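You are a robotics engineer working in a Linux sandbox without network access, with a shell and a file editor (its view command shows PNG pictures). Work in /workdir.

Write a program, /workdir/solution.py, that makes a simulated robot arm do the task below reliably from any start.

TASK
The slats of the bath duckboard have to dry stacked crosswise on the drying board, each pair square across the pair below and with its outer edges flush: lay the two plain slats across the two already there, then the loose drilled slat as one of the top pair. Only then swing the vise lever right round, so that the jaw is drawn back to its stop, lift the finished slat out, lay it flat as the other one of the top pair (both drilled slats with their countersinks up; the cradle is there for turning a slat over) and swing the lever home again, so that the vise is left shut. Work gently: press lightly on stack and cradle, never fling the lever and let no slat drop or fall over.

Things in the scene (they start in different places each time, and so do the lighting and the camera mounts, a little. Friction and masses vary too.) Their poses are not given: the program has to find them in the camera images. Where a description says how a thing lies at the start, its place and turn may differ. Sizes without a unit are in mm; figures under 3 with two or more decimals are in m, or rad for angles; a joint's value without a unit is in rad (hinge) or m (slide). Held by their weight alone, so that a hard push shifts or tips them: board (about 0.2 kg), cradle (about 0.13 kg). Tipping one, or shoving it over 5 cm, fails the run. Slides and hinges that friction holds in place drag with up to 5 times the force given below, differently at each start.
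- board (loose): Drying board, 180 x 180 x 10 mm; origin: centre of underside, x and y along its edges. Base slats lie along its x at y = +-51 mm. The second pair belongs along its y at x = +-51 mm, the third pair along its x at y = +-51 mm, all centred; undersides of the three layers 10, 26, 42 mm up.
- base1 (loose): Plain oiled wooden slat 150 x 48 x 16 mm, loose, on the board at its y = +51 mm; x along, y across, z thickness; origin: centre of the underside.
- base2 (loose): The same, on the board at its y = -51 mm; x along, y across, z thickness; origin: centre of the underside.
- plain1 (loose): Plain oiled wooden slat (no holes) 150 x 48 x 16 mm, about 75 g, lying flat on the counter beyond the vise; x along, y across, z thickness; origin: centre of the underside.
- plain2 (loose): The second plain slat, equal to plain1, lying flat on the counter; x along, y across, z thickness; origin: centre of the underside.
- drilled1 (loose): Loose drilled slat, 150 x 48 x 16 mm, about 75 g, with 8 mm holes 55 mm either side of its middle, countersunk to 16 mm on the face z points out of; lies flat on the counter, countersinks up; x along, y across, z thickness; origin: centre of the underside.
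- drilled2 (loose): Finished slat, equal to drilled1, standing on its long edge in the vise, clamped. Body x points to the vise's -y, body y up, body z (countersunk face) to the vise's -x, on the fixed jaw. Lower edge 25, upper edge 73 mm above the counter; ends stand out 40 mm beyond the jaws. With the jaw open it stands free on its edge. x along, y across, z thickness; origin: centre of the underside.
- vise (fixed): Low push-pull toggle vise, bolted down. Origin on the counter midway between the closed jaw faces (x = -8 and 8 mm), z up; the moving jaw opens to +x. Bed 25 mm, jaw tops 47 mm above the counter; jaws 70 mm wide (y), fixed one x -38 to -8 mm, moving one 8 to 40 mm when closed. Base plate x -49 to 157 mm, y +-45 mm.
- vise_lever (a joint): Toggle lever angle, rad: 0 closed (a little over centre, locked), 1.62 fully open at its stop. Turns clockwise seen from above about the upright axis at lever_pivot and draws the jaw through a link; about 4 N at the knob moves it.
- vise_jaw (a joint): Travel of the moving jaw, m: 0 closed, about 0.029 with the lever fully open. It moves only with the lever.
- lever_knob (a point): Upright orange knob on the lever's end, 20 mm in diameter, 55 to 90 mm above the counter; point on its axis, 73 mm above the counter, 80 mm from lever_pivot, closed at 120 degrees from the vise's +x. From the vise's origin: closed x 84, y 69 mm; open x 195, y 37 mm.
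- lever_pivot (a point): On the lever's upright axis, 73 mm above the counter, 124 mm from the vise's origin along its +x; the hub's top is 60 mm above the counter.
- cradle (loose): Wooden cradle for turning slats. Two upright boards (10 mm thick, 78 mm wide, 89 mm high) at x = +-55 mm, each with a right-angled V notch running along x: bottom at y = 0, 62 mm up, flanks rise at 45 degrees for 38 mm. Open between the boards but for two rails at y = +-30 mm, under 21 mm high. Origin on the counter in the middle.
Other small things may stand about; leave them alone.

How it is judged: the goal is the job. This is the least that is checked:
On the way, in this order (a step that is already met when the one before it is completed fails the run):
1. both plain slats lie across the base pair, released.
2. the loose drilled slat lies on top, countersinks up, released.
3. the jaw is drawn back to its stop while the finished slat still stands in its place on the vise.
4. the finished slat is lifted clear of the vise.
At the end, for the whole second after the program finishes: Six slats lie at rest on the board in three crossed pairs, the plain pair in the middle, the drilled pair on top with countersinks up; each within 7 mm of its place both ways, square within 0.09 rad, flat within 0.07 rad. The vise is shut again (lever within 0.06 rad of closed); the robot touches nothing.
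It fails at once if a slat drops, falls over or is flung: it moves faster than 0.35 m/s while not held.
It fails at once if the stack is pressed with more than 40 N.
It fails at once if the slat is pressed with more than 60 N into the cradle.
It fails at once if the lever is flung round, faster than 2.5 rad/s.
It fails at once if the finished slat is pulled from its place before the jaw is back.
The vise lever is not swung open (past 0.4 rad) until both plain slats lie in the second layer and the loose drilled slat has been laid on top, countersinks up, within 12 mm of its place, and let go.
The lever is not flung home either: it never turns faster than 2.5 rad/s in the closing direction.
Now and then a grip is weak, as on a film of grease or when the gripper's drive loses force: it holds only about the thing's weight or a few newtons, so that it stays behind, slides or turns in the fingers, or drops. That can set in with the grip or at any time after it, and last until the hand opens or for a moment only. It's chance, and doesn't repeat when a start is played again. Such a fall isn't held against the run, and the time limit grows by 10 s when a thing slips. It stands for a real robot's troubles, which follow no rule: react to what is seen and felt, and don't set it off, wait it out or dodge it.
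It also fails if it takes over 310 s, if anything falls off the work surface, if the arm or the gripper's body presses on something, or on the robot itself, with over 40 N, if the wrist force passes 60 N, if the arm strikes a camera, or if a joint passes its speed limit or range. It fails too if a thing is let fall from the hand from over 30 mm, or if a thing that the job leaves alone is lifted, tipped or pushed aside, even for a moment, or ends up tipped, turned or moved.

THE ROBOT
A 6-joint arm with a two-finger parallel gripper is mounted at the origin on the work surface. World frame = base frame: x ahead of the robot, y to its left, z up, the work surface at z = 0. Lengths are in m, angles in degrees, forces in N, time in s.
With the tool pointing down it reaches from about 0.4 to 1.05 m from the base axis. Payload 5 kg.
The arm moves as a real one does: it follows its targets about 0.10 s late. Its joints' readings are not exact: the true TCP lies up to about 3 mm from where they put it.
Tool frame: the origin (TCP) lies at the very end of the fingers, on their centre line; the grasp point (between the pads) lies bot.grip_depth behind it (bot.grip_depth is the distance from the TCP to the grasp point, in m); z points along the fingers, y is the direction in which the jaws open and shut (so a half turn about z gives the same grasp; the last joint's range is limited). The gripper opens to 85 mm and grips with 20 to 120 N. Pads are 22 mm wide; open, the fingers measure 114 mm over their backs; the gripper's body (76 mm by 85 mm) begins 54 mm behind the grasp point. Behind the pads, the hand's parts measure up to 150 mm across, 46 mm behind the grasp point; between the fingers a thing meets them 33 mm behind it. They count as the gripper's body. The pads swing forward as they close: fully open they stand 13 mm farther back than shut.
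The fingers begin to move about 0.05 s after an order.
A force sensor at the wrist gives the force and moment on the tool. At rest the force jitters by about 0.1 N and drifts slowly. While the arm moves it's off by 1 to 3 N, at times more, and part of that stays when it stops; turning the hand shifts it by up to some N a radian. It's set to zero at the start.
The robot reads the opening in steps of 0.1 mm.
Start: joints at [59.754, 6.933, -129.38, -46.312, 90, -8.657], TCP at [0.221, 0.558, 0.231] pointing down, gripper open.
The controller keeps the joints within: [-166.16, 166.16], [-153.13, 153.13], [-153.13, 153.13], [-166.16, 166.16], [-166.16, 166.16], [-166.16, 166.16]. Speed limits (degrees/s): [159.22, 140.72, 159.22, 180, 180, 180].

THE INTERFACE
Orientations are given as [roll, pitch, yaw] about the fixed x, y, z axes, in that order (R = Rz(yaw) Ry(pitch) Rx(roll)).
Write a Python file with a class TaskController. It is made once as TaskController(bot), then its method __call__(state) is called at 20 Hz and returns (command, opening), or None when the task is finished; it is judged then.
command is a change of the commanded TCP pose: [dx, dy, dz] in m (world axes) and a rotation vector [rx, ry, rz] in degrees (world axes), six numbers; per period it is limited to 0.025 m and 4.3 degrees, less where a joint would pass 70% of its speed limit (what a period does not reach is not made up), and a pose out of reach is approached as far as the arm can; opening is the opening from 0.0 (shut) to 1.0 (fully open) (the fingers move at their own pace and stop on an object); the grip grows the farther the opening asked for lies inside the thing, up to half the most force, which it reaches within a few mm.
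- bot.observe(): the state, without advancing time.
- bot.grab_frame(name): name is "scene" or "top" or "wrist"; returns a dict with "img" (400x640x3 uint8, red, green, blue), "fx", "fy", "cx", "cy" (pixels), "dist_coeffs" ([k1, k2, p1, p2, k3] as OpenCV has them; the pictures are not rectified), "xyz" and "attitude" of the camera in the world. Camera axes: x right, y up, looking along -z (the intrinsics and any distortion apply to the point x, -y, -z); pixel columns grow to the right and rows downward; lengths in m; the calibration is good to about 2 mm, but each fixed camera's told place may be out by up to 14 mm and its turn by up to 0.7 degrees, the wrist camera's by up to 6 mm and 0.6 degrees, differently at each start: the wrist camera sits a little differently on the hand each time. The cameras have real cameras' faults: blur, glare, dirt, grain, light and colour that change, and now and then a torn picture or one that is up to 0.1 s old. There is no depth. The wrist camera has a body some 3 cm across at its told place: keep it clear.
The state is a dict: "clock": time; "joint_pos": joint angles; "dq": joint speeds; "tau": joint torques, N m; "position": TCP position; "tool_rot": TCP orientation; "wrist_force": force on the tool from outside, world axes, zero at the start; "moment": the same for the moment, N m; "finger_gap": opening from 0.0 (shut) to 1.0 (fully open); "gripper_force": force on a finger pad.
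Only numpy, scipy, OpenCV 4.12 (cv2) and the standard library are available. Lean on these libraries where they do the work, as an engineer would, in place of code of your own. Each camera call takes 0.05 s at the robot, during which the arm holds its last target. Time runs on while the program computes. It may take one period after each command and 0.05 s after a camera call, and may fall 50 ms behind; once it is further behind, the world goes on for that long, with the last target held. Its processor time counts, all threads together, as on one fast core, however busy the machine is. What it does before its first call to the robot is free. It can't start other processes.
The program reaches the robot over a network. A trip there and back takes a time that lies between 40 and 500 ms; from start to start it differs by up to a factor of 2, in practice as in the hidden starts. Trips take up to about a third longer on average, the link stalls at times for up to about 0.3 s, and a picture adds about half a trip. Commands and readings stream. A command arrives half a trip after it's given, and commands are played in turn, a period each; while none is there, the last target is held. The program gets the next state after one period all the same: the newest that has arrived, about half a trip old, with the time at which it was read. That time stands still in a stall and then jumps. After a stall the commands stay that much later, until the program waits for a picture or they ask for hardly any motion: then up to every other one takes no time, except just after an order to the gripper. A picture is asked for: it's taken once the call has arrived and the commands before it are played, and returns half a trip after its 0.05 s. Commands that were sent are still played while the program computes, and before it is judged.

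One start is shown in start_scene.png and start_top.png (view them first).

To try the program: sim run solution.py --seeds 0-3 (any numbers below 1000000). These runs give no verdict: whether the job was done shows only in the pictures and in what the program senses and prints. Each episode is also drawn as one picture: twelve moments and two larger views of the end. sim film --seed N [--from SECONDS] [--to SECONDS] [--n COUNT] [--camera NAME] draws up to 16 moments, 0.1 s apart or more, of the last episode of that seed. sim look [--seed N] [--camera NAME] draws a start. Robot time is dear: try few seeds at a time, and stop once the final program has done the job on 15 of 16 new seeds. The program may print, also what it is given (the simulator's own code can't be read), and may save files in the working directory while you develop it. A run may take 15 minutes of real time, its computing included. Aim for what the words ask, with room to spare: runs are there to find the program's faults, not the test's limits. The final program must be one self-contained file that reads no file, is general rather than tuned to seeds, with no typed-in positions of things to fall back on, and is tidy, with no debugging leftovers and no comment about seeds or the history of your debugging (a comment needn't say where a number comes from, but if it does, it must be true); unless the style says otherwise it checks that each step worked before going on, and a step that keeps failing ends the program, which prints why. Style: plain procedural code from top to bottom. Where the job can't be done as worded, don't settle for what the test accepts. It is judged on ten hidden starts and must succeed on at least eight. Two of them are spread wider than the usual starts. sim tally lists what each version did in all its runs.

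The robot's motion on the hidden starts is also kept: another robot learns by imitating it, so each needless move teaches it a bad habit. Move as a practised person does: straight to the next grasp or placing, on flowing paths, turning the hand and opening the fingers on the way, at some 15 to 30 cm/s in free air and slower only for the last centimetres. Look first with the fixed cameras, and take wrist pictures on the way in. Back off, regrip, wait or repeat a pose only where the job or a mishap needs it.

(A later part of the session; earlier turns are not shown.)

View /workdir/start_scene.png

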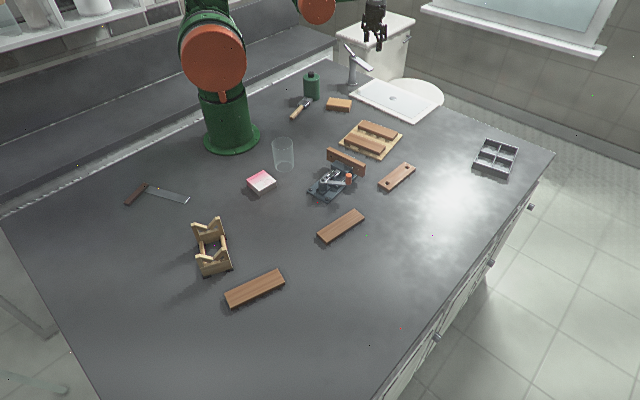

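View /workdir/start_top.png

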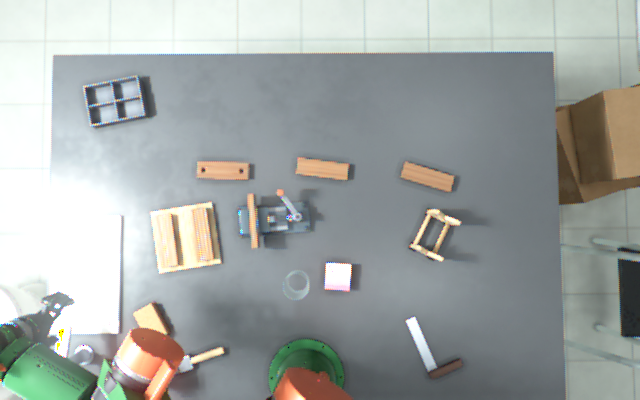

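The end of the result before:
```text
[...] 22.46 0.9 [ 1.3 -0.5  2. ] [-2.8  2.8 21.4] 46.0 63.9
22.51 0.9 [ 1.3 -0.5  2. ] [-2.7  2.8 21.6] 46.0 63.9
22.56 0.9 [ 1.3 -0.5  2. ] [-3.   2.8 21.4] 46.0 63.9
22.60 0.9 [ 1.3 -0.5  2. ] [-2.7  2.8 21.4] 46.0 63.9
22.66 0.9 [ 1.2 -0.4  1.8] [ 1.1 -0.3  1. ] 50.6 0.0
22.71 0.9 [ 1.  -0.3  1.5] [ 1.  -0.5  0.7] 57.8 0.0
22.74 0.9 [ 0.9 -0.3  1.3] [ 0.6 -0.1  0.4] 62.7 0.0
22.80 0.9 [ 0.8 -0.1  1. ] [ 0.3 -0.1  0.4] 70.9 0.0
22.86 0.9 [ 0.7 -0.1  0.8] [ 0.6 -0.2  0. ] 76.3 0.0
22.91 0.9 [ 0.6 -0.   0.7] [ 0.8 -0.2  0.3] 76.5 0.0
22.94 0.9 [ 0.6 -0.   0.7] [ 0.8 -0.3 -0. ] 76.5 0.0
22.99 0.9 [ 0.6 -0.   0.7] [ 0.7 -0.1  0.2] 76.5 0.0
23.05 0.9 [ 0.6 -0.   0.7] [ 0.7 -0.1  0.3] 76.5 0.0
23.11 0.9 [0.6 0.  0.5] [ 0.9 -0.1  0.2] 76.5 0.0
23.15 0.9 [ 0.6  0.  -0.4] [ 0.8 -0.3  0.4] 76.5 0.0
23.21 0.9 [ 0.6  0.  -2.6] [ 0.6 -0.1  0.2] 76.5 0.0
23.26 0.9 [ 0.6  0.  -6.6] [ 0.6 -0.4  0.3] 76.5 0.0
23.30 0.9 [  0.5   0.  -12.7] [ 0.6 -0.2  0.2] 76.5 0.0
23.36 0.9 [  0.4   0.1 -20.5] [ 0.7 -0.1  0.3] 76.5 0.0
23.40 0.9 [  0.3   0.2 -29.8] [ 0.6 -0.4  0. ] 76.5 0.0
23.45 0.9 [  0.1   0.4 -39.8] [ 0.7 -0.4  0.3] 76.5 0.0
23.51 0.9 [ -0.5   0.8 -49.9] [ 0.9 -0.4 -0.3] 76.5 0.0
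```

```bash
cd /workdir; cat > solution.py <<'E'
"""Stack the duckboard slats crosswise on the drying board; the last one comes out of the vise.

The fixed cameras find everything roughly.  Wrist pictures taken on the way in refine the poses:
model edges are fitted to picture edges by a Kalman filter that also learns the camera's mount.
Poses are 4x4 matrices in m; shapes are written in mm, angles in degrees.  Functions that move the
robot are generators that yield one command per period.
"""
from itertools import product
from types import SimpleNamespace

import cv2
import numpy as np
from scipy.linalg import block_diag
from scipy.spatial import ConvexHull
from scipy.spatial.transform import Rotation

cv2.setNumThreads(1)

DT = 0.05                   # control period, s
FAST, BRISK, SLOW = 0.28, 0.18, 0.06    # m/s: free air, approach, last centimetres
TURN_RATE = 70.0            # degrees/s
STIFFNESS = 13000.0         # N/m of the arm against something rigid
MAX_GAP = 0.085
SLAT_W, SLAT_T = 0.048, 0.016
LEVER_SHUT, LEVER_OPEN = 120.0, 120.0 - np.degrees(1.62)    # knob's bearing in the vise frame
TRIES = 4

# The path filter: its long box lasts one swing of the arm, so that moves end without swaying.
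SHAPER = np.convolve(np.ones(11) / 11, np.ones(3) / 3)

cell = SimpleNamespace()    # the robot, what it was last told and what is known of the things


class Stop(Exception):
    """A step keeps failing: the job ends."""


class Slipped(Exception):
    """The fingers do not hold what they should."""


# ---------------------------------------------------------------- geometry

def pose(xyz=(0, 0, 0), rpy=(0, 0, 0)):
    T = np.eye(4)
    T[:3, :3] = Rotation.from_euler("xyz", rpy, degrees=True).as_matrix()
    T[:3, 3] = xyz
    return T


def nudged(T, d):
    """T moved by the translation d[:3] and the rotation vector d[3:] (rad) in its own frame."""
    D = np.eye(4)
    D[:3, :3], D[:3, 3] = cv2.Rodrigues(d[3:])[0], d[:3]
    return T @ D


def raised(T, dz):
    return pose((0, 0, dz)) @ T


def backed(T, distance):
    """The tool pose T drawn back along the fingers."""
    return T @ pose((0, 0, -distance))


def apply(T, points):
    return points @ T[:3, :3].T + T[:3, 3]


def wrap(angle):
    return (angle + 180) % 360 - 180


inv = np.linalg.inv
UPSIDE_DOWN = pose(rpy=(180, 0, 0))
HALF_TURN = pose(rpy=(0, 0, 180))


# ---------------------------------------------------------------- shapes

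def box(x0, x1, y0, y1, z0, z1):
    return np.array(list(product((x0, x1), (y0, y1), (z0, z1)))) / 1000


def post(x, y, radius, z0, z1):
    ring = np.linspace(0, 2 * np.pi, 16, endpoint=False)
    return np.array([(x + radius * np.cos(a), y + radius * np.sin(a), z)
                     for a in ring for z in (z0, z1)]) / 1000


def face_planes(corners):
    return np.unique(ConvexHull(corners).equations.round(7), axis=0)


def make_shape(parts, weights=None):
    """A union of convex parts, with points along its edges and the normals that meet there."""
    planes, rows = [face_planes(p) for p in parts], []
    for k, corners in enumerate(parts):
        hull = ConvexHull(corners)
        for i, neighbours in enumerate(hull.neighbors):
            for j in neighbours[neighbours > i]:
                n1, n2 = hull.equations[[i, j], :3]
                if n1 @ n2 < 0.999:
                    a, b = corners[np.intersect1d(hull.simplices[i], hull.simplices[j])]
                    length = np.linalg.norm(b - a)
                    n = max(1, round(length / 0.006))
                    rows += [(*(a + (b - a) * (s + 0.5) / n), *(b - a) / length, *n1, *n2, k)
                             for s in range(n)]
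    rows = np.array(rows)
    buried = np.zeros(len(rows), bool)
    for k, p in enumerate(planes):
        buried |= (rows[:, 12] != k) & ((rows[:, :3] @ p[:, :3].T + p[:, 3]).max(1) < 2e-4)
    rows = rows[~buried]
    groups = [(w, [p]) for w, p in zip(weights, parts) if w] if weights else [(1, parts)]
    return SimpleNamespace(parts=parts, planes=planes, groups=groups, points=rows[:, :3],
                           along=rows[:, 3:6], n1=rows[:, 6:9], n2=rows[:, 9:12])


def cradle_parts():
    outline = ((0, 3), (39, 3), (39, 77), (35.4, 80.4), (26.9, 88.9), (0, 62))
    sides = [np.array([(x + dx, sign * y, z) for dx in (-5, 5) for y, z in outline]) / 1000
             for x in (-55, 55) for sign in (-1, 1)]
    return sides + [post(y, 15, 6, -50, 50)[:, [2, 0, 1]] for y in (-30, 30)]


SLAT = make_shape([box(-75, 75, -24, 24, -8, 8)])       # its frame lies in its centre
BOARD = make_shape([box(-90, 90, -90, 90, 0, 10),
                    box(-75, 75, 27, 75, 10.3, 26), box(-75, 75, -75, -27, 10.3, 26)])
CRADLE = make_shape(cradle_parts())
KNOB = make_shape([post(0, 0, 10, 55, 90)])
LOADED_VISE = make_shape([box(-8, 8, -75, 75, 25, 73), post(84, 69.3, 10, 55, 90),
                          post(124, 0, 12, 55, 60)], weights=(0.6, 0.4, 0))
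VISE = make_shape([box(-49, 157, -45, 45, 0, 10), box(-38, -8, -35, 35, 10, 47),
                   box(37, 69, -35, 35, 10, 47), box(69, 136, -12, 12, 10, 60)])


def hand_boxes(gap):
    """Lower and upper corners of the boxes that hold fingers, links, body and camera."""
    g, tip = gap / 2, -0.013 * (gap / MAX_GAP) ** 2.5
    one_side = [((-0.011, g, -0.06), (0.011, g + 0.015, tip)),
                ((-0.015, g, -0.06), (0.015, g + 0.024, tip - 0.034)),
                ((-0.020, 0, -0.12), (0.020, 0.075, -0.056))]
    other = [((lo[0], -hi[1], lo[2]), (hi[0], -lo[1], hi[2])) for lo, hi in one_side]
    return np.array(one_side + other + [((-0.038, -0.043, -0.25), (0.038, 0.043, -0.072)),
                                        ((0.038, -0.035, -0.25), (0.095, 0.01, -0.123))])


# ---------------------------------------------------------------- what is known

def spread(mm, degrees):
    """Covariance of a pose from its standard deviations along and about its own axes."""
    return np.diag(np.r_[np.ones(3) * mm / 1000, np.radians(np.ones(3) * degrees)] ** 2)


def believe(name, T, covariance, **facts):
    """Set a thing's pose afresh; a held thing's pose is given in the tool frame."""
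    if name not in cell.things:
        n = len(cell.P)
        cell.things[name] = SimpleNamespace(rows=slice(n, n + 6), shape=None, held=False, seen=True)
        cell.P = block_diag(cell.P, np.zeros((6, 6)))
    thing = cell.things[name]
    vars(thing).update(T=T, **facts)
    cell.P[thing.rows] = cell.P[:, thing.rows] = 0
    cell.P[thing.rows, thing.rows] = covariance
    return thing


def doubt(name, covariance):
    rows = cell.things[name].rows
    cell.P[rows, rows] += covariance


def obstacle_points(skip):
    return np.vstack([apply(t.T, t.shape.points) for name, t in cell.things.items()
                      if t.shape and not t.held and name != skip])


# ---------------------------------------------------------------- pictures

def pixels(view, q):
    """Pixel coordinates of points given in the camera's frame."""
    depth = np.maximum(-q[..., 2], 1e-3)
    x, y = q[..., 0] / depth, -q[..., 1] / depth
    k1, k2, p1, p2, k3 = view["dist_coeffs"]
    r = np.minimum(x * x + y * y, 1.5)
    gain = 1 + r * (k1 + r * (k2 + r * k3))
    return np.stack([view["fx"] * (x * gain + 2 * p1 * x * y + p2 * (r + 2 * x * x)) + view["cx"],
                     view["fy"] * (y * gain + p1 * (r + 2 * y * y) + 2 * p2 * x * y) + view["cy"]], -1)


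def plan_view(view, image, T, xs, ys, outside=0.0):
    """The image resampled on a grid in the x-y plane of the frame T."""
    grid = np.stack(np.broadcast_arrays(xs[:, None], ys, 0.0), -1)
    uv = pixels(view, apply(inv(view["T"]) @ T, grid)).astype(np.float32)
    return cv2.remap(image, uv, None, cv2.INTER_LINEAR, borderValue=outside)


def paint(view, parts, T, value):
    """Overwrite the wood map where the parts are seen."""
    for corners in parts:
        uv = pixels(view, apply(inv(view["T"]) @ T, corners))
        cv2.fillConvexPoly(view["wood"], cv2.convexHull(uv.round().astype(np.int32)), value)


def map_wood(view, counter):
    """How sure each pixel is to be wood; counter(warmth) picks the warmth of the bare counter."""
    rgb = cv2.GaussianBlur(view["img"], (0, 0), 1.0).astype(np.float32)
    warmth = (rgb[..., 0] - rgb[..., 2]) / (rgb[..., 0] + rgb[..., 2] + 20)
    view["wood"] = np.clip((warmth - counter(warmth) - 0.02) / 0.08, 0, 1)


def fixed_view(name):
    view = cell.bot.grab_frame(name)
    view["T"] = pose(view["xyz"], view["attitude"])
    xs, ys = np.arange(0.3, 0.9, 0.02), np.arange(-0.5, 0.5, 0.02)
    map_wood(view, lambda warmth: np.median(plan_view(view, warmth, np.eye(4), xs, ys)))
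    return view


def silhouette_kernel(shape, T, eye, z, step, half):
    """Positive on the shape's outline as cast from the eye on the plane z, negative round it."""
    kernel, rim = 0, np.ones((2 * max(2, round(0.015 / step)) + 1,) * 2, np.uint8)
    for weight, parts in shape.groups:
        mask = np.zeros((2 * half + 1,) * 2, np.uint8)
        for corners in parts:
            p = apply(T, corners)
            cast = eye[:2] + (p[:, :2] - eye[:2]) * (eye[2] - z) / (eye[2] - p[:, 2:])
            spots = ((cast - T[:2, 3]) / step + half)[:, ::-1]
            cv2.fillConvexPoly(mask, cv2.convexHull((spots * 16).round().astype(np.int32)), 1, 8, 4)
        ring = cv2.dilate(mask, rim) - mask
        kernel = kernel + weight * (mask / max(mask.sum(), 1) - ring / max(ring.sum(), 1))
    return kernel.astype(np.float32)


def match(shape, views, T, reach, turns, step):
    """Slide and turn the shape about the pose T until its outline best fits the wood in the views."""
    z = np.mean([apply(T, p)[:, 2].mean() for _, parts in shape.groups for p in parts])
    n, half = round(reach / step), round(0.15 / step)
    offsets = np.arange(-n - half, n + half + 1) * step
    poses = np.repeat(T[None], len(turns), 0)
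    poses[:, :3, :3] = Rotation.from_euler("z", turns, degrees=True).as_matrix() @ T[:3, :3]
    total = np.zeros((len(turns), 2 * n + 1, 2 * n + 1), np.float32)
    for view in views:
        wood = plan_view(view, view["wood"], pose((*T[:2, 3], z)), offsets, offsets, outside=0.3)
        if wood[half:-half, half:-half].max() < 0.5 and reach > 0.1:
            continue
        for k, turned in enumerate(poses):
            kernel = silhouette_kernel(shape, turned, view["T"][:3, 3], z, step, half)
            score = cv2.matchTemplate(wood, kernel, cv2.TM_CCORR)
            if len(views) > 1:      # the fixed cameras disagree by a centimetre or two
                score = 0.1 * score + 0.9 * cv2.dilate(score, np.ones((3, 3), np.uint8))
            total[k] += score / len(views)
    k, i, j = np.unravel_index(total.argmax(), total.shape)
    return total.max(), pose(((i - n) * step, (j - n) * step, 0)) @ poses[k]


def find(shape, views, rest, symmetry):
    """Search the counter for the shape; returns the score, its pose and what each view makes of it."""
    tiles = product((0.36, 0.58, 0.80), np.arange(-0.55, 0.56, 0.22))
    turns = np.arange(0, symmetry, 15)
    _, T = max((match(shape, views, pose((x, y, 0)) @ rest, 0.11, turns, 0.01) for x, y in tiles),
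               key=lambda found: found[0])
    scores, poses = zip(*(match(shape, [v], T, 0.025, np.arange(-12, 13, 3), 0.005) for v in views))
    weights = np.maximum(scores, 0.01) ** 3
    T = np.eye(4)
    T[:3, 3] = np.average([p[:3, 3] for p in poses], 0, weights)
    T[:3, :3] = Rotation.from_matrix([p[:3, :3] for p in poses]).mean(weights).as_matrix()
    for view, score, own in zip(views, scores, poses):
        paint(view, shape.parts, own if score > 0.4 else T, 0)
    return max(scores), T, [(v, own) for v, own, s in zip(views, poses, scores) if s > 0.7 * max(scores)]


def hole_contrast(view, T):
    """How much darker than the face the two places are where a slat at T would be drilled."""
    grey = cv2.GaussianBlur(view["img"][..., 0], (0, 0), 0.7).astype(np.float32)
    face = plan_view(view, grey, T @ pose((0, 0, SLAT_T / 2)),
                     np.arange(-0.062, 0.0621, 0.002), np.arange(-0.008, 0.0081, 0.002))
    face = cv2.blur(face, (3, 3))
    return 1 - (face[:8].min() + face[-8:].min()) / (face[14:22].min() + face[-22:-14].min() + 1)


def base_redness(view, T):
    """Positive if the reddish base slats run along the x axis of a board at T, not along its y."""
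    rgb = view["img"].astype(np.float32)
    red = (rgb[..., 0] - rgb[..., 1]) / (rgb[..., 0] + rgb[..., 1] + 20)
    middle, outer = np.linspace(-0.012, 0.012, 5), np.r_[-0.06:-0.04:4j, 0.04:0.06:4j]
    top = raised(T, 0.02)
    return plan_view(view, red, top, middle, outer).mean() - plan_view(view, red, top, outer, middle).mean()


def survey():
    """Find board, vise, cradle and the loose slats with the two fixed cameras."""
    wanted = [("board", BOARD, 90), ("vise", LOADED_VISE, 360), ("cradle", CRADLE, 180)]
    wanted += [(f"slat {k}", SLAT, 180) for k in (1, 2, 3)]
    for _ in range(TRIES):
        views = [fixed_view("top"), fixed_view("scene")]
        found = {name: find(shape, views, pose((0, 0, SLAT_T / 2 if shape is SLAT else 0)), symmetry)
                 for name, shape, symmetry in wanted}
        missing = [name for name, (score, _, _) in found.items() if score < 0.45]
        if not missing:
            break
    else:
        raise Stop(f"the fixed cameras do not show: {', '.join(missing)}")
    for name, shape, _ in wanted:
        _, T, sights = found[name]
        if shape is BOARD and sum(base_redness(*s) for s in sights) < 0:
            T = T @ pose(rpy=(0, 0, 90))
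        thing = believe(name, T, spread((5, 5, 1), (0.2, 0.2, 4)), shape=shape, seen=False)
        if shape is SLAT:
            thing.holes = np.mean([hole_contrast(*s) for s in sights])
            thing.side_known, thing.laid = True, False
    most = max(s.holes for s in slats().values())
    for slat in slats().values():
        slat.drilled = slat.holes == most
    shared = np.zeros((len(cell.P), 2))     # the fixed cameras' error shifts all things alike
    for name in found:
        shared[cell.things[name].rows][:3] = cell.things[name].T[:2, :3].T
    cell.P += 0.010 ** 2 * shared @ shared.T


def slats():
    return {name: t for name, t in cell.things.items() if t.shape is SLAT}


# ---------------------------------------------------------------- fitting edges in wrist pictures

def wrist_view():
    view = cell.bot.grab_frame("wrist")
    cell.state = cell.bot.observe()
    view["tool"] = pose(view["xyz"], view["attitude"]) @ inv(cell.told_mount)
    view["T"] = view["tool"] @ cell.things["mount"].T
    view["hand"] = hand_boxes(cell.state["finger_gap"] * MAX_GAP)[:7] + [[-0.002], [0.002]]
    lab = cv2.cvtColor(view["img"], cv2.COLOR_RGB2Lab).astype(np.float32)
    view["lab"] = cv2.GaussianBlur(lab * np.float32((0.25, 1, 1)), (0, 0), 0.8)
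    return view


def map_wrist_wood(view):
    """The wood map of a wrist picture, undecided behind the hand and what it holds."""
    map_wood(view, lambda warmth: np.percentile(warmth[:280:4, ::4], 20))
    paint(view, [box(*corners.T.ravel() * 1000) for corners in view["hand"]], view["tool"], 0.3)
    for thing in cell.things.values():
        if thing.held:
            paint(view, thing.shape.parts, view["tool"] @ thing.T, 0.3)


def in_tool(view, thing, d):
    """The thing's pose in the tool frame, with the corrections d applied."""
    T = nudged(thing.T, d[thing.rows])
    return T if thing.held else inv(nudged(view["tool"], d[cell.things["arm"].rows])) @ T


def hidden(eye, points, planes):
    """Which points lie behind the convex solid as seen from the eye?"""
    start = planes[:, :3] @ eye + planes[:, 3] + 3e-4
    rate = (points - eye) @ planes[:, :3].T
    t = -start / np.where(rate == 0, 1e-12, rate)
    return np.where(rate < 0, t, 0).max(1) < np.where(rate >= 0, t, 1).min(1).clip(max=1)


def visible_edges(view, name, d):
    """Indices of the thing's edge points that show in the picture."""
    thing, mount = cell.things[name], cell.things["mount"]
    camera, T, shape = nudged(mount.T, d[mount.rows]), in_tool(view, thing, d), thing.shape
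    sight = apply(inv(T), camera[:3, 3]) - shape.points
    front1, front2 = (sight * shape.n1).sum(1) > 0, (sight * shape.n2).sum(1) > 0
    sharp = (shape.n1 * shape.n2).sum(1) < 0.75
    uv = pixels(view, apply(inv(camera) @ T, shape.points))
    framed = (np.abs(uv - (320, 200)) < (314, 194)).all(1)
    index = np.flatnonzero(framed & ((front1 != front2) | (front1 & sharp)))
    points = apply(T, shape.points[index])
    blocked = np.zeros(len(index), bool)
    for lo, hi in view["hand"]:
        blocked |= hidden(camera[:3, 3], points, np.c_[np.r_[-np.eye(3), np.eye(3)], np.r_[lo, -hi]])
    for other in cell.things.values():
        if other.shape and (other.held or np.linalg.norm(other.T[:2, 3] - view["tool"][:2, 3]) < 0.25):
            back = inv(in_tool(view, other, d))
            for planes in other.shape.planes:
                blocked |= hidden(apply(back, camera[:3, 3]), apply(back, points), planes)
    return index[~blocked]


def edge_geometry(view, name, index, d):
    """Pixels of the edge points, their normals, and how they move along those with the state."""
    thing, mount, arm = cell.things[name], cell.things["mount"], cell.things["arm"]
    to_camera, T = inv(nudged(mount.T, d[mount.rows])), in_tool(view, thing, d)
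    p = thing.shape.points[index]
    w = apply(T, p)
    q = apply(to_camera, w)
    uv = pixels(view, q)
    slope = np.stack([pixels(view, q + 1e-5 * axis) - uv for axis in np.eye(3)], -1) / 1e-5
    tangent = np.einsum("nij,nj->ni", slope, thing.shape.along[index] @ (to_camera @ T)[:3, :3].T)
    normal = tangent[:, ::-1] * (1, -1) / np.linalg.norm(tangent, axis=1, keepdims=True)
    g = np.einsum("ni,nij->nj", normal, slope)
    g_tool = g @ to_camera[:3, :3]
    g_own = g_tool @ T[:3, :3]
    J = np.zeros((len(p), len(d)))
    J[:, mount.rows] = -np.c_[g, np.cross(q, g)]
    J[:, thing.rows] = np.c_[g_own, np.cross(p, g_own)]
    if not thing.held:
        J[:, arm.rows] = -np.c_[g_tool, np.cross(w, g_tool)]
    return uv, normal, J


def edge_strength(view, uv, normal, reach):
    """Colour change per pixel along each normal, from -reach to +reach."""
    steps = np.arange(-reach - 1, reach + 2)[None, :, None]
    line = (uv[:, None] + steps * normal[:, None]).astype(np.float32)
    tangent = (normal[:, None, ::-1] * (1.5, -1.5)).astype(np.float32)
    colour = sum(cv2.remap(view["lab"], line + k * tangent, None, cv2.INTER_LINEAR,
                           borderMode=cv2.BORDER_REPLICATE) for k in (-1, 0, 1)) / 3
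    return np.linalg.norm(colour[:, 2:] - colour[:, :-2], axis=2) / 2


def best_shift(strength, normal, limit):
    """The offsets along the normals, from one shift of the whole outline, that meet most edges."""
    reach = strength.shape[1] // 2
    shifts = np.array(list(product(range(-reach, reach + 1), repeat=2)))
    offsets = shifts @ normal.T
    offsets = offsets[(np.abs(offsets) <= np.minimum(limit, reach)).all(1)]
    capped = cv2.GaussianBlur(np.tanh(strength / 4), (5, 1), 1.0)
    score = capped[np.arange(len(normal)), offsets.round().astype(int) + reach].mean(1)
    return offsets[np.argmax(score * (1 - 0.15 * ((offsets / limit) ** 2).mean(1)))]


def nearest_edges(strength, expected, width):
    """For each line the offset of the most likely edge near the expected one, and its weight."""
    left, middle, right = strength[:, :-2], strength[:, 1:-1], strength[:, 2:]
    peak = (middle > left) & (middle >= right) & (middle > 0.7)
    place = np.arange(middle.shape[1]) - middle.shape[1] // 2
    place = place + np.where(peak, 0.5 * (right - left) / np.maximum(2 * middle - left - right, 1e-6), 0)
    weight = peak * np.tanh(middle / 3) / (1 + ((place - expected[:, None]) / width) ** 2) ** 2
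    rows, best = np.arange(len(place)), weight.argmax(1)
    return place[rows, best], weight[rows, best]


def fit(view, names, d):
    """Kalman update on the edges of the named things, starting from the corrections d.

    Returns the corrections, their covariance and for each thing the share of its edges found."""
    believe("arm", np.eye(4), spread(0.5, 0.08))
    prior, P, shares = inv(cell.P), cell.P, dict.fromkeys(names, 0.0)
    for first, widths in ((True, (4, 3, 2)), (False, (2, 1.5, 1.2))):
        lines = {}
        for name in names:
            index = visible_edges(view, name, d)
            if len(index) >= 8:
                uv, normal, J = edge_geometry(view, name, index, d)
                strength = edge_strength(view, uv, normal, 20 if first else 7)
                expected = np.zeros(len(index))
                if first:
                    limit = 3 + 2.5 * np.sqrt(((J @ cell.P) * J).sum(1))
                    expected = best_shift(strength, normal, limit)
                lines[name] = SimpleNamespace(J=J, strength=strength, expected=expected, index=index)
        start = d
        for width in widths:
            H, b = prior.copy(), np.zeros(len(d))
            for line in lines.values():
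                line.offset, weight = nearest_edges(line.strength, line.expected, width)
                JW = line.J.T * weight / 2.0 ** 2       # points on one edge share their errors
                H += JW @ line.J
                b += JW @ (line.offset + line.J @ start)
            P = inv(H)
            d = P @ b
            for line in lines.values():
                line.expected = line.J @ (d - start)
    for name, line in lines.items():
        offset, weight = nearest_edges(line.strength, line.expected, 1.2)
        good = (np.abs(offset - line.expected) < 1.5) & (weight > 0)
        way = np.abs(cell.things[name].shape.along[line.index, :2]) > 0.99
        shares[name] = min([good.mean()] + [good[w].mean() + 0.15 for w in way.T if w.sum() >= 6])
    return d, P, shares


def correction(thing, T):
    D = inv(thing.T) @ T
    return np.r_[D[:3, 3], Rotation.from_matrix(D[:3, :3]).as_rotvec()]


def measure(view, names):
    """Update the named things from the picture; returns those that could be made out."""
    start = np.zeros(len(cell.P))
    for name in names:
        thing = cell.things[name]
        if not thing.seen:
            map_wrist_wood(view)
            _, T = match(thing.shape, [view], thing.T, 0.035, np.arange(-10, 11, 2.5), 0.0025)
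            start[thing.rows] = correction(thing, T)
    while names:
        d, P, shares = fit(view, names, start)
        worst = min(names, key=shares.get)
        if shares[worst] > 0.55:
            cell.P = (P + P.T) / 2
            for name, thing in cell.things.items():
                thing.T = nudged(thing.T, d[thing.rows])
                thing.seen |= name in names
            view["T"] = view["tool"] @ cell.things["arm"].T @ cell.things["mount"].T
            break
        names = [name for name in names if name != worst]
    return names


def look(needed, also=(), settle=3):
    """Take a wrist picture, again if need be; returns it if all needed things were made out."""
    for name in (*needed, *also):
        if not cell.things[name].held:      # the joint readings err differently from pose to pose
            doubt(name, spread(0.4, 0.05))
    for _ in range(2):
        yield from hold(settle)
        view = wrist_view()
        if set(needed) <= set(measure(view, [*needed, *also])):
            return view
    return None


# ---------------------------------------------------------------- moving

def tool_now():
    return pose(cell.state["position"], cell.state["tool_rot"])


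def gap_now():
    return cell.state["finger_gap"] * MAX_GAP


def arm_layout(T):
    """For tool poses: the base joint's angle, the room left before the elbow folds to its limit
    (m), and the horizontal direction of the arm."""
    wrist = T[..., :3, 3] - 0.2315 * T[..., :3, 2]
    radius = np.hypot(wrist[..., 0], wrist[..., 1])
    base = np.arctan2(wrist[..., 1], wrist[..., 0]) - np.arcsin(0.0903 / radius)
    out = np.stack([np.cos(base), np.sin(base), 0 * base], -1)
    dip = np.arctan2((T[..., :3, 2] * out).sum(-1), -T[..., 2, 2])
    span = np.hypot((wrist * out).sum(-1) - 0.2575 * np.cos(dip),
                    wrist[..., 2] - 0.2575 * np.sin(dip) - 0.3491)
    return np.degrees(base), span - 0.198, out


def to_vector(T):
    """Position, roll, pitch and yaw, unwrapped so that straight lines keep the last joint in range."""
    rpy = Rotation.from_matrix(T[..., :3, :3]).as_euler("xyz", degrees=True)
    base = arm_layout(T)[0]
    rpy[..., 0] %= 360
    rpy[..., 2] = base + wrap(rpy[..., 2] - base)
    return np.concatenate([T[..., :3, 3], rpy], -1)


def to_poses(vectors):
    T = np.repeat(np.eye(4)[None], len(vectors), 0)
    T[:, :3, :3] = Rotation.from_euler("xyz", vectors[:, 3:], degrees=True).as_matrix()
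    T[:, :3, 3] = vectors[:, :3]
    return T


def within_reach(T):
    """Lean the hand outward in those poses that lie too near the base for the elbow."""
    for _ in range(4):
        _, room, out = arm_layout(T)
        lean = np.cross((0, 0, 1), out) * np.maximum(-room, 0)[:, None] / 0.25
        T[:, :3, :3] = Rotation.from_rotvec(lean).as_matrix() @ T[:, :3, :3]
    return T


def step(T):
    turn = Rotation.from_matrix(T[:3, :3] @ cell.target[:3, :3].T).as_rotvec(degrees=True)
    command = np.r_[T[:3, 3] - cell.target[:3, 3], turn]
    cell.target = T
    yield command, cell.gap / MAX_GAP


def hold(periods):
    for _ in range(periods):
        yield from step(cell.target)


def grip_lost():
    return cell.held_width is not None and gap_now() < cell.held_width - 0.005


def move(way, gap=None):
    """Flow through the (pose, speed) pairs, setting the fingers to gap after the first of them.

    Brakes and raises Slipped if the fingers lose what they hold."""
    corners = to_vector(np.array([cell.target] + [T for T, _ in way]))
    legs = np.diff(corners, axis=0)
    times = np.r_[0, np.cumsum(np.maximum(np.linalg.norm(legs[:, :3], axis=1) / [v for _, v in way],
                                          np.linalg.norm(legs[:, 3:], axis=1) / TURN_RATE) + 1e-4)]
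    ticks = np.arange(DT, times[-1] + DT, DT)
    line = np.array([np.interp(ticks, times, c) for c in corners.T]).T
    line = to_vector(within_reach(to_poses(line)))
    line = np.r_[[corners[0]] * (len(SHAPER) - 1), line, [line[-1]] * (len(SHAPER) - 1)]
    path = np.array([np.convolve(c, SHAPER, "valid") for c in line.T]).T
    for k, T in enumerate(to_poses(path)):
        if gap is not None and k * DT > times[1] + 0.3:
            cell.gap = gap
        yield from step(T)
        if grip_lost():
            ahead = k + np.cumsum(np.linspace(1, 0, 7)[1:-1])
            for T in to_poses(np.array([np.interp(ahead, np.arange(len(path)), c) for c in path.T]).T):
                yield from step(T)
            raise Slipped


def travel(goal, gap=None):
    """Leave the last contact by its way out and go to the goal, over whatever stands between."""
    way, cell.way_out = cell.way_out, []
    a, b = to_vector(way[-1][0] if way else cell.target), to_vector(goal)
    length = np.linalg.norm(b[:2] - a[:2])
    share = np.linspace(0, 1, int(length / 0.03) + 2)
    line = a + share[:, None] * (b - a)
    radius = np.hypot(line[:, 0], line[:, 1])
    least = np.minimum(0.47, radius[0] + share * (radius[-1] - radius[0]))
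    line[:, :2] *= np.maximum(1, least / radius)[:, None]
    points = obstacle_points(None)
    near = np.linalg.norm(points[:, :2] - line[:, None, :2], axis=2) < 0.11
    margin = 0.05 if cell.held_width == SLAT_T else 0.028
    floor = np.maximum((near * points[:, 2]).max(1) + margin, line[:, 2])
    for i, j in product(range(len(line)), repeat=2):        # a taut string over the obstacles
        if i < j:
            line[i:j + 1, 2] = np.maximum(line[i:j + 1, 2], np.linspace(floor[i], floor[j], j - i + 1))
    first = to_poses(np.r_[a[:2], max(a[2], line[0, 2] - 0.01), a[3:]][None])[0]
    yield from move(way + [(first, BRISK)] + [(T, FAST) for T in to_poses(line[1:])], gap)


def feel(direction, distance, rise):
    """Creep on until the force against the motion has risen by rise; returns whether it did.

    The target never runs more than 2 mm ahead of the arm, which bounds the force on a slow link."""
    start, forces = cell.target, []
    moved, load = 0.0, max(0.0, -cell.state["wrist_force"] @ direction)
    for _ in range(round(distance / 0.0001) + 20):
        reached = (cell.state["position"] - start[:3, 3]) @ direction
        if reached > -0.003 - load / STIFFNESS:
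            forces.append(-cell.state["wrist_force"] @ direction)
            if forces[-1] > min(forces[-10:]) + rise or forces[-1] > load + 3 * rise:
                yield from step(pose(direction * min(moved, reached + load / STIFFNESS + 0.0005)) @ start)
                return True
        if grip_lost():
            raise Slipped
        moved = np.clip(reached + 0.002 + load / STIFFNESS, moved, min(moved + 0.00025, distance))
        yield from step(pose(direction * moved) @ start)
    return False


def arrive(goal, needed, also=(), gap=None):
    """Travel to a viewpoint and look; returns the picture, or None if it shows too little."""
    yield from travel(goal, gap)
    view = yield from look(needed, also)
    if np.linalg.norm(cell.state["position"] - cell.target[:3, 3]) > 0.004:
        yield from hold(6)      # the arm did not get there: go on from where it is
        cell.target = tool_now()
    return view


def grip(width, squeeze):
    """Order the fingers shut on something and wait as long as they take."""
    periods = int((cell.gap - width) / 0.007) + 2
    cell.gap = width - squeeze
    yield from hold(periods)


def confirm_grip(width, force):
    for _ in range(16):
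        if cell.state["gripper_force"] > force and abs(gap_now() - width) < 0.004:
            cell.held_width = width
            return
        yield from hold(1)
    raise Slipped


def let_go(gap):
    cell.held_width, cell.gap = None, gap
    yield from hold(2)


# ---------------------------------------------------------------- slats

def side_of(in_hand):
    """Axis (1: edge, 2: face) and sign of the slat's side that is turned to the hand."""
    axis = 1 + np.abs(in_hand[2, 1:3]).argmax()
    return axis, -np.sign(in_hand[2, axis])


def fit_for_stack(slat, axis, sign):
    return axis == 2 and (sign > 0 or not slat.drilled)


def places(slat, axis, sign, slot):
    """The poses in which a slat held from this side may be put down: its slot, or the cradle."""
    ways_round = [np.eye(4), HALF_TURN]
    if not slat.drilled or (axis, sign) == (2, -1):
        ways_round += [UPSIDE_DOWN, UPSIDE_DOWN @ HALF_TURN]
    if fit_for_stack(slat, axis, sign):
        seats = [cell.things["board"].T @ slot]
    else:
        seats = [cell.things["cradle"].T @ pose((0, 0, 0.062), (45 * s, 0, 0))
                 @ pose((0, s * SLAT_W / 2, SLAT_T / 2)) for s in (1, -1)]
    poses = np.array([seat @ turn for seat in seats for turn in ways_round])
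    return poses[sign * poses[:, 2, axis] > 0.5]


def effort(before, after):
    """Cost of going between tool poses: the turn in degrees, and much more if out of range."""
    base, room, _ = arm_layout(after)
    a, b = (to_vector(T.reshape(-1, 4, 4)).reshape(T.shape[:-2] + (6,)) for T in (before, after))
    return (0.2 * np.linalg.norm((b - a)[..., 3:], axis=-1) + 2e4 * np.maximum(-room, 0)
            + 50 * np.maximum(np.abs(b[..., 5] - base) - 156, 0))


def clearance(T, gap, points):
    """Distance from the hand at T to the nearest of the points."""
    local = apply(inv(T), points)[:, None]
    boxes = hand_boxes(gap)
    return np.maximum(boxes[:, 0] - local, local - boxes[:, 1]).max(2).min(initial=0.1)


def plan_grasp(name, slot):
    """Choose the side, the place along the slat and the hand's lean that suit both ends of the trip.

    Returns the tool pose, the width gripped and the opening to come in with."""
    slat = cell.things[name]
    sides = [(axis, sign) for axis in (1, 2) for sign in (1, -1) if sign * slat.T[2, axis] > 0.55]
    axis, sign = max(sides or [(2, np.sign(slat.T[2, 2]))],
                     key=lambda side: (fit_for_stack(slat, *side), side[0] == 1))
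    width, depth = (SLAT_W, 0.0065) if axis == 2 else (SLAT_T, -0.005)
    side = pose(rpy=(90 * sign + 90 if axis == 2 else 90 * sign, 0, 0))
    camera_doubt = np.sqrt(cell.P[0, 0])
    gap = width + 0.016 + min(0.012, 4 * camera_doubt)
    options = np.array(list(product((0, 180), np.arange(-3, 4) * 0.01, np.arange(-4, 5) * 6)))
    turn, shift, lean = options.T
    sink = depth - 0.011 * np.abs(np.sin(np.radians(lean)))
    grasps = side @ to_poses(np.c_[shift, 0 * shift, sink, 0 * shift, lean, turn])
    picks = slat.T @ grasps
    puts = places(slat, axis, sign, slot)[:, None] @ grasps
    onward = effort(picks, puts)
    costs = effort(cell.target, picks) + onward.min(0) + 800 * np.abs(shift) + 1.5 * np.abs(lean)
    points = obstacle_points(name)
    near_pick, near_put = (points[np.linalg.norm(points[:, :2] - T[:2, 3], axis=1) < 0.16]
                           for T in (slat.T, puts[0, 0]))
    best = (np.inf, None)
    for k in np.argsort(costs):
        if costs[k] >= best[0]:
            break
        room = min(clearance(picks[k], gap, near_pick),
                   clearance(puts[onward[:, k].argmin(), k], width + 0.016, near_put) + 0.003)
        best = min(best, (costs[k] + 2e4 * max(0.006 - room, 0), k))
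    return picks[best[1]], width, gap


def pick_up(name, slot):
    """Look at the slat on the way in and grip it; returns False if it is not the kind expected."""
    slat = cell.things[name]
    T, width, gap = plan_grasp(name, slot)
    if np.linalg.norm(T[:3, 3] - cell.target[:3, 3]) > 0.03:
        first_sight = not slat.seen
        view = yield from arrive(backed(T, 0.095), [name], gap=gap)
        if view is None:
            raise Slipped
        if first_sight and (hole_contrast(view, slat.T) > 0.3) != slat.drilled:
            return False
        T, width, cell.gap = plan_grasp(name, slot)
        yield from move([(backed(T, 0.04), BRISK), (backed(T, 0.015), BRISK), (T, SLOW)])
    else:
        cell.way_out = []
        yield from move([(T, SLOW)])
    slat.rest = slat.T
    cell.way_out = [(raised(T, 0.008), SLOW), (raised(T, 0.035), BRISK)]
    yield from grip(width, 0.010)
    believe(name, inv(T) @ slat.T, in_hand_spread(width, 2, 0.7, 0.5), held=True)
    yield from look([], [name], settle=1)
    yield from confirm_grip(width, 25)
    return True


def in_hand_spread(width, along, deep, turn):
    """Between the pads a slat can only slide along and out of them, and turn."""
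    if width == SLAT_W:
        return spread((along, 0.2, deep), (0.3, turn, 0.2))
    return spread((along, deep, 0.2), (0.3, 0.2, turn))


def put_pose(name, slot):
    slat = cell.things[name]
    puts = places(slat, *side_of(slat.T), slot) @ inv(slat.T)
    return puts[effort(cell.target, puts).argmin()]


def put_down(name, slot):
    """Carry the held slat to its slot or to the cradle, set it down by feel and let go."""
    slat, width = cell.things[name], cell.held_width
    on_stack = fit_for_stack(slat, *side_of(slat.T))
    support = "board" if on_stack else "cradle"
    doubt(name, in_hand_spread(width, 2, 0.5, 1))
    goal = raised(put_pose(name, slot), 0.06)
    if not on_stack:
        goal = backed(goal, 0.02)
    view = yield from arrive(goal, [support, name])
    if view is None:
        raise Stop(f"the wrist camera cannot make out the {support} and the held slat")
    T = put_pose(name, slot)
    yield from move([(raised(T, 0.03), BRISK), (raised(T, 0.015), BRISK), (raised(T, 0.002), SLOW)])
    if not (yield from feel(np.array([0, 0, -1.0]), 0.008, 2.5)):
        raise Stop(f"{name} does not touch the {support} where it should")
    yield from let_go(width + 0.018)
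    believe(name, cell.target @ slat.T, spread(1.5, 1), held=False)
    cell.way_out = [(backed(cell.target, 0.015), 2 * SLOW), (backed(cell.target, 0.045), BRISK)]
    if on_stack and (yield from look([name, support])) is None:
        raise Slipped


def lies_in(name, slot):
    D = inv(cell.things["board"].T @ slot) @ cell.things[name].T
    face_up = D[2, 2] if cell.things[name].drilled else abs(D[2, 2])
    return np.abs(D[:3, 3]).max() < 0.0045 and abs(D[1, 0]) < 0.05 and face_up > np.cos(0.06)


def find_again(name):
    raise Stop("slipped")
    yield


def lay(name, slot):
    """Bring a slat into its slot, by way of the cradle if it must be turned.

    Returns False, having touched nothing, if close up it proves to be of the other kind."""
    for _ in range(2 * TRIES):
        try:
            if not (yield from pick_up(name, slot)):
                return False
            yield from put_down(name, slot)
        except Slipped:
            print(f"{name} is not where it should be: looking for it")
            yield from find_again(name)
        if lies_in(name, slot):
            cell.things[name].laid = True
            return True
    raise Stop(f"{name} cannot be brought into its place")


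def lay_loose(drilled, slot):
    """Lay the nearest loose slat of the given kind."""
    for _ in range(3):
        loose = {name: s for name, s in slats().items() if not s.laid}
        names = [n for n in loose if loose[n].drilled == drilled] or [n for n in loose if not loose[n].seen]
        if not names:
            break
        name = min(names, key=lambda n: np.linalg.norm(loose[n].T[:2, 3] - cell.target[:2, 3]))
        loose[name].drilled = drilled
        if (yield from lay(name, slot)):
            return
        loose[name].drilled = not drilled
    raise Stop(f"no loose {'drilled' if drilled else 'plain'} slat is to be found")


# ---------------------------------------------------------------- the vise

def knob_pose(bearing):
    return cell.things["vise"].T @ pose((0.124, 0, 0), (0, 0, bearing)) @ pose((0.080, 0, 0))


def knob_bearing(point):
    x, y, _ = apply(inv(cell.things["vise"].T), point)
    return np.degrees(np.arctan2(y, x - 0.124))


def knob_grasp(bearing):
    """The jaws close along the knob's way, so that the pads push it round."""
    grasps = knob_pose(bearing) @ pose((0, 0, 0.069)) @ np.array([UPSIDE_DOWN, HALF_TURN @ UPSIDE_DOWN])
    halfway = knob_pose((LEVER_SHUT + LEVER_OPEN) / 2)
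    return grasps[0 if halfway[:2, 0] @ halfway[:2, 3] > 0 else 1]


def inspect_vise():
    """Measure the shut vise from above its knob; from then on slat and knob are things of their own."""
    for height in (0.10, 0.13):
        if (yield from arrive(raised(knob_grasp(LEVER_SHUT), height), ["vise"], gap=0.045)):
            vise = cell.things["vise"]
            vise.shape = VISE
            believe("finished slat", vise.T @ pose((0, 0, 0.049), (90, 0, -90)), spread(1.5, 1),
                    shape=SLAT, drilled=True, side_known=True, laid=False)
            believe("knob", knob_pose(LEVER_SHUT), spread(1, 0.2), shape=KNOB)
            return
    raise Stop("the wrist camera cannot make out the vise")


def swing_lever(goal):
    """Take the knob, which the hand is above, and lead it round to its stop at the bearing goal."""
    knob = cell.things["knob"]
    for attempt in range(TRIES):
        bearing = knob_bearing(knob.T[:3, 3])
        sense = 1 if goal == LEVER_SHUT else -1
        T = knob_grasp(bearing)
        cell.way_out = []
        yield from move([(raised(T, 0.035), BRISK), (raised(T, 0.02), BRISK), (T, SLOW)] if attempt == 0
                        else [(T, SLOW)])
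        try:
            yield from grip(0.020, 0.002)
            yield from confirm_grip(0.020, 8)
            yield from move([(knob_grasp(b), 0.07) for b in np.linspace(bearing, goal - sense, 20)[1:]])
            yield from feel(sense * knob_pose(goal)[:3, 1], 0.005, 5)
        except Slipped:
            print("the knob slipped from the fingers: taking it again")
        yield from let_go(0.040)
        believe("knob", knob_pose(knob_bearing(cell.target[:3, 3])), spread((1, 2, 0.5), 0.2))
        yield from look(["knob"])
        cell.way_out = [(raised(cell.target, 0.015), 2 * SLOW), (raised(cell.target, 0.05), BRISK)]
        if sense * (goal - knob_bearing(knob.T[:3, 3])) < 2:
            return
    raise Stop("the lever does not reach its stop")


# ---------------------------------------------------------------- the job

def slot_pair(layer):
    """The two slots of the second or third layer in the board's frame."""
    z = 0.010 + SLAT_T * (layer - 0.5)
    if layer == 2:
        return [pose((x, 0, z), (0, 0, 90)) for x in (-0.051, 0.051)]
    return [pose((0, y, z)) for y in (-0.051, 0.051)]


def job():
    cell.things, cell.P = {}, np.zeros((0, 0))
    cell.target, cell.gap, cell.held_width, cell.way_out = tool_now(), MAX_GAP, None, []
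    frame = cell.bot.grab_frame("wrist")
    cell.told_mount = inv(cell.target) @ pose(frame["xyz"], frame["attitude"])
    believe("mount", cell.told_mount, spread(3.5, 0.4))
    believe("arm", np.eye(4), spread(0.5, 0.08))
    survey()

    # In each pair the far slot is filled first, so that no slat is carried over its fellow.
    board, vise = cell.things["board"], cell.things["vise"]
    source = np.mean([s.T[:3, 3] for s in slats().values()], 0)
    middle = sorted(slot_pair(2), key=lambda s: -np.linalg.norm((board.T @ s)[:3, 3] - source))
    top = sorted(slot_pair(3), key=lambda s: -np.linalg.norm((board.T @ s - vise.T)[:3, 3]))
    yield from lay_loose(False, middle[0])
    yield from lay_loose(False, middle[1])
    yield from lay_loose(True, top[0])

    yield from inspect_vise()
    yield from swing_lever(LEVER_OPEN)
    yield from lay("finished slat", top[1])

    doubt("knob", spread(1, 0.1))
    if not (yield from arrive(raised(knob_grasp(LEVER_OPEN), 0.07), ["knob"], gap=0.040)):
        raise Stop("the wrist camera cannot make out the lever's knob")
    yield from swing_lever(LEVER_SHUT)
    yield from move(cell.way_out)
    print("done: six slats are stacked and the vise is shut")


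class TaskController:
    def __init__(self, bot):
        cell.bot = bot
        self.commands = job()

    def __call__(self, state):
        cell.state = state
        try:
            return next(self.commands, None)
        except Stop as reason:
            print(f"stopped: {reason}")
            return None
E
cat > dev/hook.py <<'E'

# ======== development logging
import pickle as _pk, time as _tm, os as _os, copy as _cp, traceback as _tb
_id='%d_%d'%(_tm.time()%1e6,_os.getpid()); _f=open('/workdir/data/r_%s.pkl'%_id,'wb')
def _put(*a): _pk.dump(a,_f); _f.flush()
def _snap(): return {n:{k:(v if k!='shape' else {id(SLAT):'SLAT',id(BOARD):'BOARD',id(CRADLE):'CRADLE',id(KNOB):'KNOB',id(LOADED_VISE):'LOADED_VISE',id(VISE):'VISE',id(None):None}[id(v)]) for k,v in vars(t).items()} for n,t in cell.things.items()},cell.P.copy()
_measure=measure; _fit=fit; _sh=[]
def fit(*a):
    r=_fit(*a); _sh.append({k:round(float(v),2) for k,v in r[2].items()}); return r
def measure(view,names,*a,**k):
    b=_snap(); _sh.clear(); t=_tm.process_time(); r=_measure(view,names,*a,**k); t=_tm.process_time()-t
    _put('look',cell.state['clock'],{k:v for k,v in view.items() if k not in('lab','wood')},list(names),b,_snap(),list(_sh),t); return r
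_fv=fixed_view
def fixed_view(n):
    v=_fv(n); _put('fixed',n,{k:x for k,x in v.items() if k!='wood'}); return v
_feel=feel
def feel(direction,*a,**k):
    s=cell.target; r=yield from _feel(direction,*a,**k)
    _put('note',cell.state['clock'],'feel %s reached %.1f mm'%(r,1000*(cell.state['position']-s[:3,3])@direction)); return r
_li=lies_in
def lies_in(name,slot,*a):
    D=inv(cell.things["board"].T @ slot) @ cell.things[name].T
    _put('note',cell.state['clock'],'%s off %s rot %s'%(name,np.round(D[:3,3]*1000,1),np.round(Rotation.from_matrix(D[:3,:3]).as_euler('xyz',degrees=True),1))); return _li(name,slot,*a)
_TC=TaskController
class TaskController(_TC):
    def __call__(s,st):
        if not hasattr(s,'n'): s.n=1; print('log',_id)
        try: r=_TC.__call__(s,st)
        except Exception: print(_tb.format_exc()); return None
        _put('st',st,cell.target,cell.gap); return r
E
cat > dev/run.sh <<'E'
cd /workdir; cat solution.py dev/hook.py $2 > dev/logged.py; sim run dev/logged.py --seeds $1
E
cat > dev/show.py <<'E'
import sys,pickle,glob; sys.path.insert(0,'/workdir')
import solution as S
from solution import *
np.set_printoptions(precision=1,suppress=True,linewidth=200)
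def load(i):
    f=open(glob.glob('/workdir/data/r_*%s*.pkl'%i)[0],'rb'); L=[]
    while True:
        try: L.append(pickle.load(f))
        except Exception: return L
def restore(s):
    cell.things={n:SimpleNamespace(**{k:(getattr(S,v) if k=='shape' and v else v) for k,v in t.items()}) for n,t in s[0].items()}; cell.P=s[1].copy()
def draw(view,names,tag):
    im=cv2.resize(view['img'][...,::-1],None,fx=2,fy=2,interpolation=cv2.INTER_CUBIC); d=np.zeros(len(cell.P))
    v=dict(view); v['tool']=view['tool']@cell.things['arm'].T
    for n in names:
        i=visible_edges(v,n,d)
        if len(i):
            for u in edge_geometry(v,n,i,d)[0]: cv2.circle(im,tuple(((u*2+.5)*16).astype(int)),28,(0,255,0),-1,cv2.LINE_AA,4)
    cv2.putText(im,tag,(5,30),0,1,(0,255,255),2); return im
def sheet(I,fn='/workdir/m.png',cols=4,w=480):
    I=[cv2.resize(i,(w,w*5//8),interpolation=cv2.INTER_AREA) for i in I]; I+=[I[0]*0]*(-len(I)%cols)
    cv2.imwrite(fn,np.vstack([np.hstack(I[k:k+cols]) for k in range(0,len(I),cols)]))
if __name__=='__main__':
    L=load(sys.argv[1]); I=[]; sel=[int(a) for a in sys.argv[2:]]; fm=0
    for e in L:
        if e[0]=='st': fm=max(fm,np.linalg.norm(e[1]['wrist_force']))
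        if e[0]=='note': print('   %.1f'%e[1],e[2])
        if e[0]=='look':
            restore(e[5]); m0=[x for x in L if x[0]=='look'][0][4][0]['mount']['T']; m=cell.things['mount']
            print(len(I),'%.1f'%e[1],e[6],'%dms'%(e[7]*1000),'mount',(m.T-m0)[:3,3]*1000,np.degrees(Rotation.from_matrix((inv(m0)@m.T)[:3,:3]).as_rotvec()),'sd',np.sqrt(np.diag(cell.P))[:3]*1000,'Fmax %.0f'%fm); fm=0
            I.append(draw(e[2],e[3],'%d %.1f'%(len(I),e[1])))
    if sel: sheet([I[k] for k in sel],cols=2,w=960)
    elif I: sheet(I)
E
cat > dev/t5.py <<'E'
from show import *
import time
for fn in sorted(glob.glob('/workdir/data/p0_*'),key=lambda s:int(s.split('_')[1])):
    st,F=pickle.load(open(fn,'rb')); t=time.process_time()
    cell.bot=SimpleNamespace(grab_frame=lambda n:F[n]); cell.things={}; cell.P=np.zeros((0,0)); survey()
    print('%.2f'%(time.process_time()-t),' | '.join('%s %s %d %s'%(n,(t.T[:2,3]*1000).astype(int),np.degrees(np.arctan2(t.T[1,0],t.T[0,0])),'%.2f'%t.holes if hasattr(t,'holes') else '') for n,t in cell.things.items()))
E
cd dev; python3 t5.py
```

```text
0.75 board [457 369] 8  | vise [473  26] -93  | cradle [ 425 -375] 132  | slat 1 [592  59] 116 0.44 | slat 2 [637 292] 83 0.02 | slat 3 [ 579 -239] 91 0.00
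0.79 board [429 305] 171  | vise [459  92] -96  | cradle [ 375 -308] 135  | slat 1 [645  17] 91 0.49 | slat 2 [ 616 -163] 92 -0.01 | slat 3 [611 245] 97 -0.01
0.85 board [382 385] 0  | vise [556 -11] -90  | cradle [ 454 -311] 136  | slat 1 [ 620 -277] 101 -0.00 | slat 2 [662 218] 83 0.45 | slat 3 [669 -71] 91 -0.04
0.82 board [477 349] 171  | vise [488  24] -88  | cradle [ 477 -407] 132  | slat 1 [ 592 -332] 91 -0.00 | slat 2 [648 282] 86 -0.00 | slat 3 [ 692 -117] 89 0.51
0.70 board [469 272] -4  | vise [437  95] -97  | cradle [ 399 -262] 136  | slat 1 [ 539 -242] 108 0.00 | slat 2 [565 -52] 83 0.49 | slat 3 [632 232] 75 0.01
0.75 board [420 217] 1  | vise [459  -2] -93  | cradle [ 452 -359] 139  | slat 1 [715 -72] 97 0.51 | slat 2 [667 197] 81 0.01 | slat 3 [ 590 -170] 96 -0.02
0.78 board [439 282] 6  | vise [496  70] -88  | cradle [ 486 -325] 147  | slat 1 [ 627 -187] 103 0.01 | slat 2 [720 -97] 78 0.53 | slat 3 [679 207] 69 0.01
0.81 board [397 402] -6  | vise [501 150] -84  | cradle [ 502 -419] 157  | slat 1 [ 550 -234] 65 0.48 | slat 2 [689  97] 72 -0.00 | slat 3 [637 222] 72 0.02
0.81 board [446 237] 4  | vise [558  42] -87  | cradle [ 482 -270] 162  | slat 1 [710 -62] 103 -0.00 | slat 2 [ 628 -327] 83 0.02 | slat 3 [630 247] 65 0.49
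0.71 board [462 350] -6  | vise [533  17] -81  | cradle [ 364 -406] 138  | slat 1 [ 608 -265] 88 -0.00 | slat 2 [715 -25] 91 0.48 | slat 3 [639 305] 108 -0.01
0.85 board [536 404] -6  | vise [514 -10] -90  | cradle [ 362 -225] 129  | slat 1 [654 259] 58 0.47 | slat 2 [ 679 -135] 81 0.00 | slat 3 [ 613 -327] 85 -0.01
0.67 board [404 354] 170  | vise [ 583 -318] -31  | cradle [ 439 -429] 123  | slat 1 [565  51] 110 -0.00 | slat 2 [ 560 -295] 59 0.19 | slat 3 [565 325] 86 0.01
0.71 board [467 394] -6  | vise [454 171] -96  | cradle [ 480 -347] 132  | slat 1 [ 580 -187] 116 0.01 | slat 2 [624 295] 108 0.03 | slat 3 [690  87] 99 0.43
0.86 board [503 381] 8  | vise [522  37] -93  | cradle [ 435 -425] 139  | slat 1 [665 154] 59 0.50 | slat 2 [702 -97] 75 0.01 | slat 3 [ 582 -355] 101 -0.03
0.79 board [445 289] 171  | vise [464  97] -84  | cradle [ 459 -310] 147  | slat 1 [647 -70] 58 0.49 | slat 2 [ 634 -262] 108 -0.00 | slat 3 [669 207] 84 0.03
0.81 board [426 218] -4  | vise [587 -32] -94  | cradle [ 432 -432] 142  | slat 1 [677 175] 109 0.44 | slat 2 [ 610 -364] 67 0.02 | slat 3 [697 -77] 94 0.01
```

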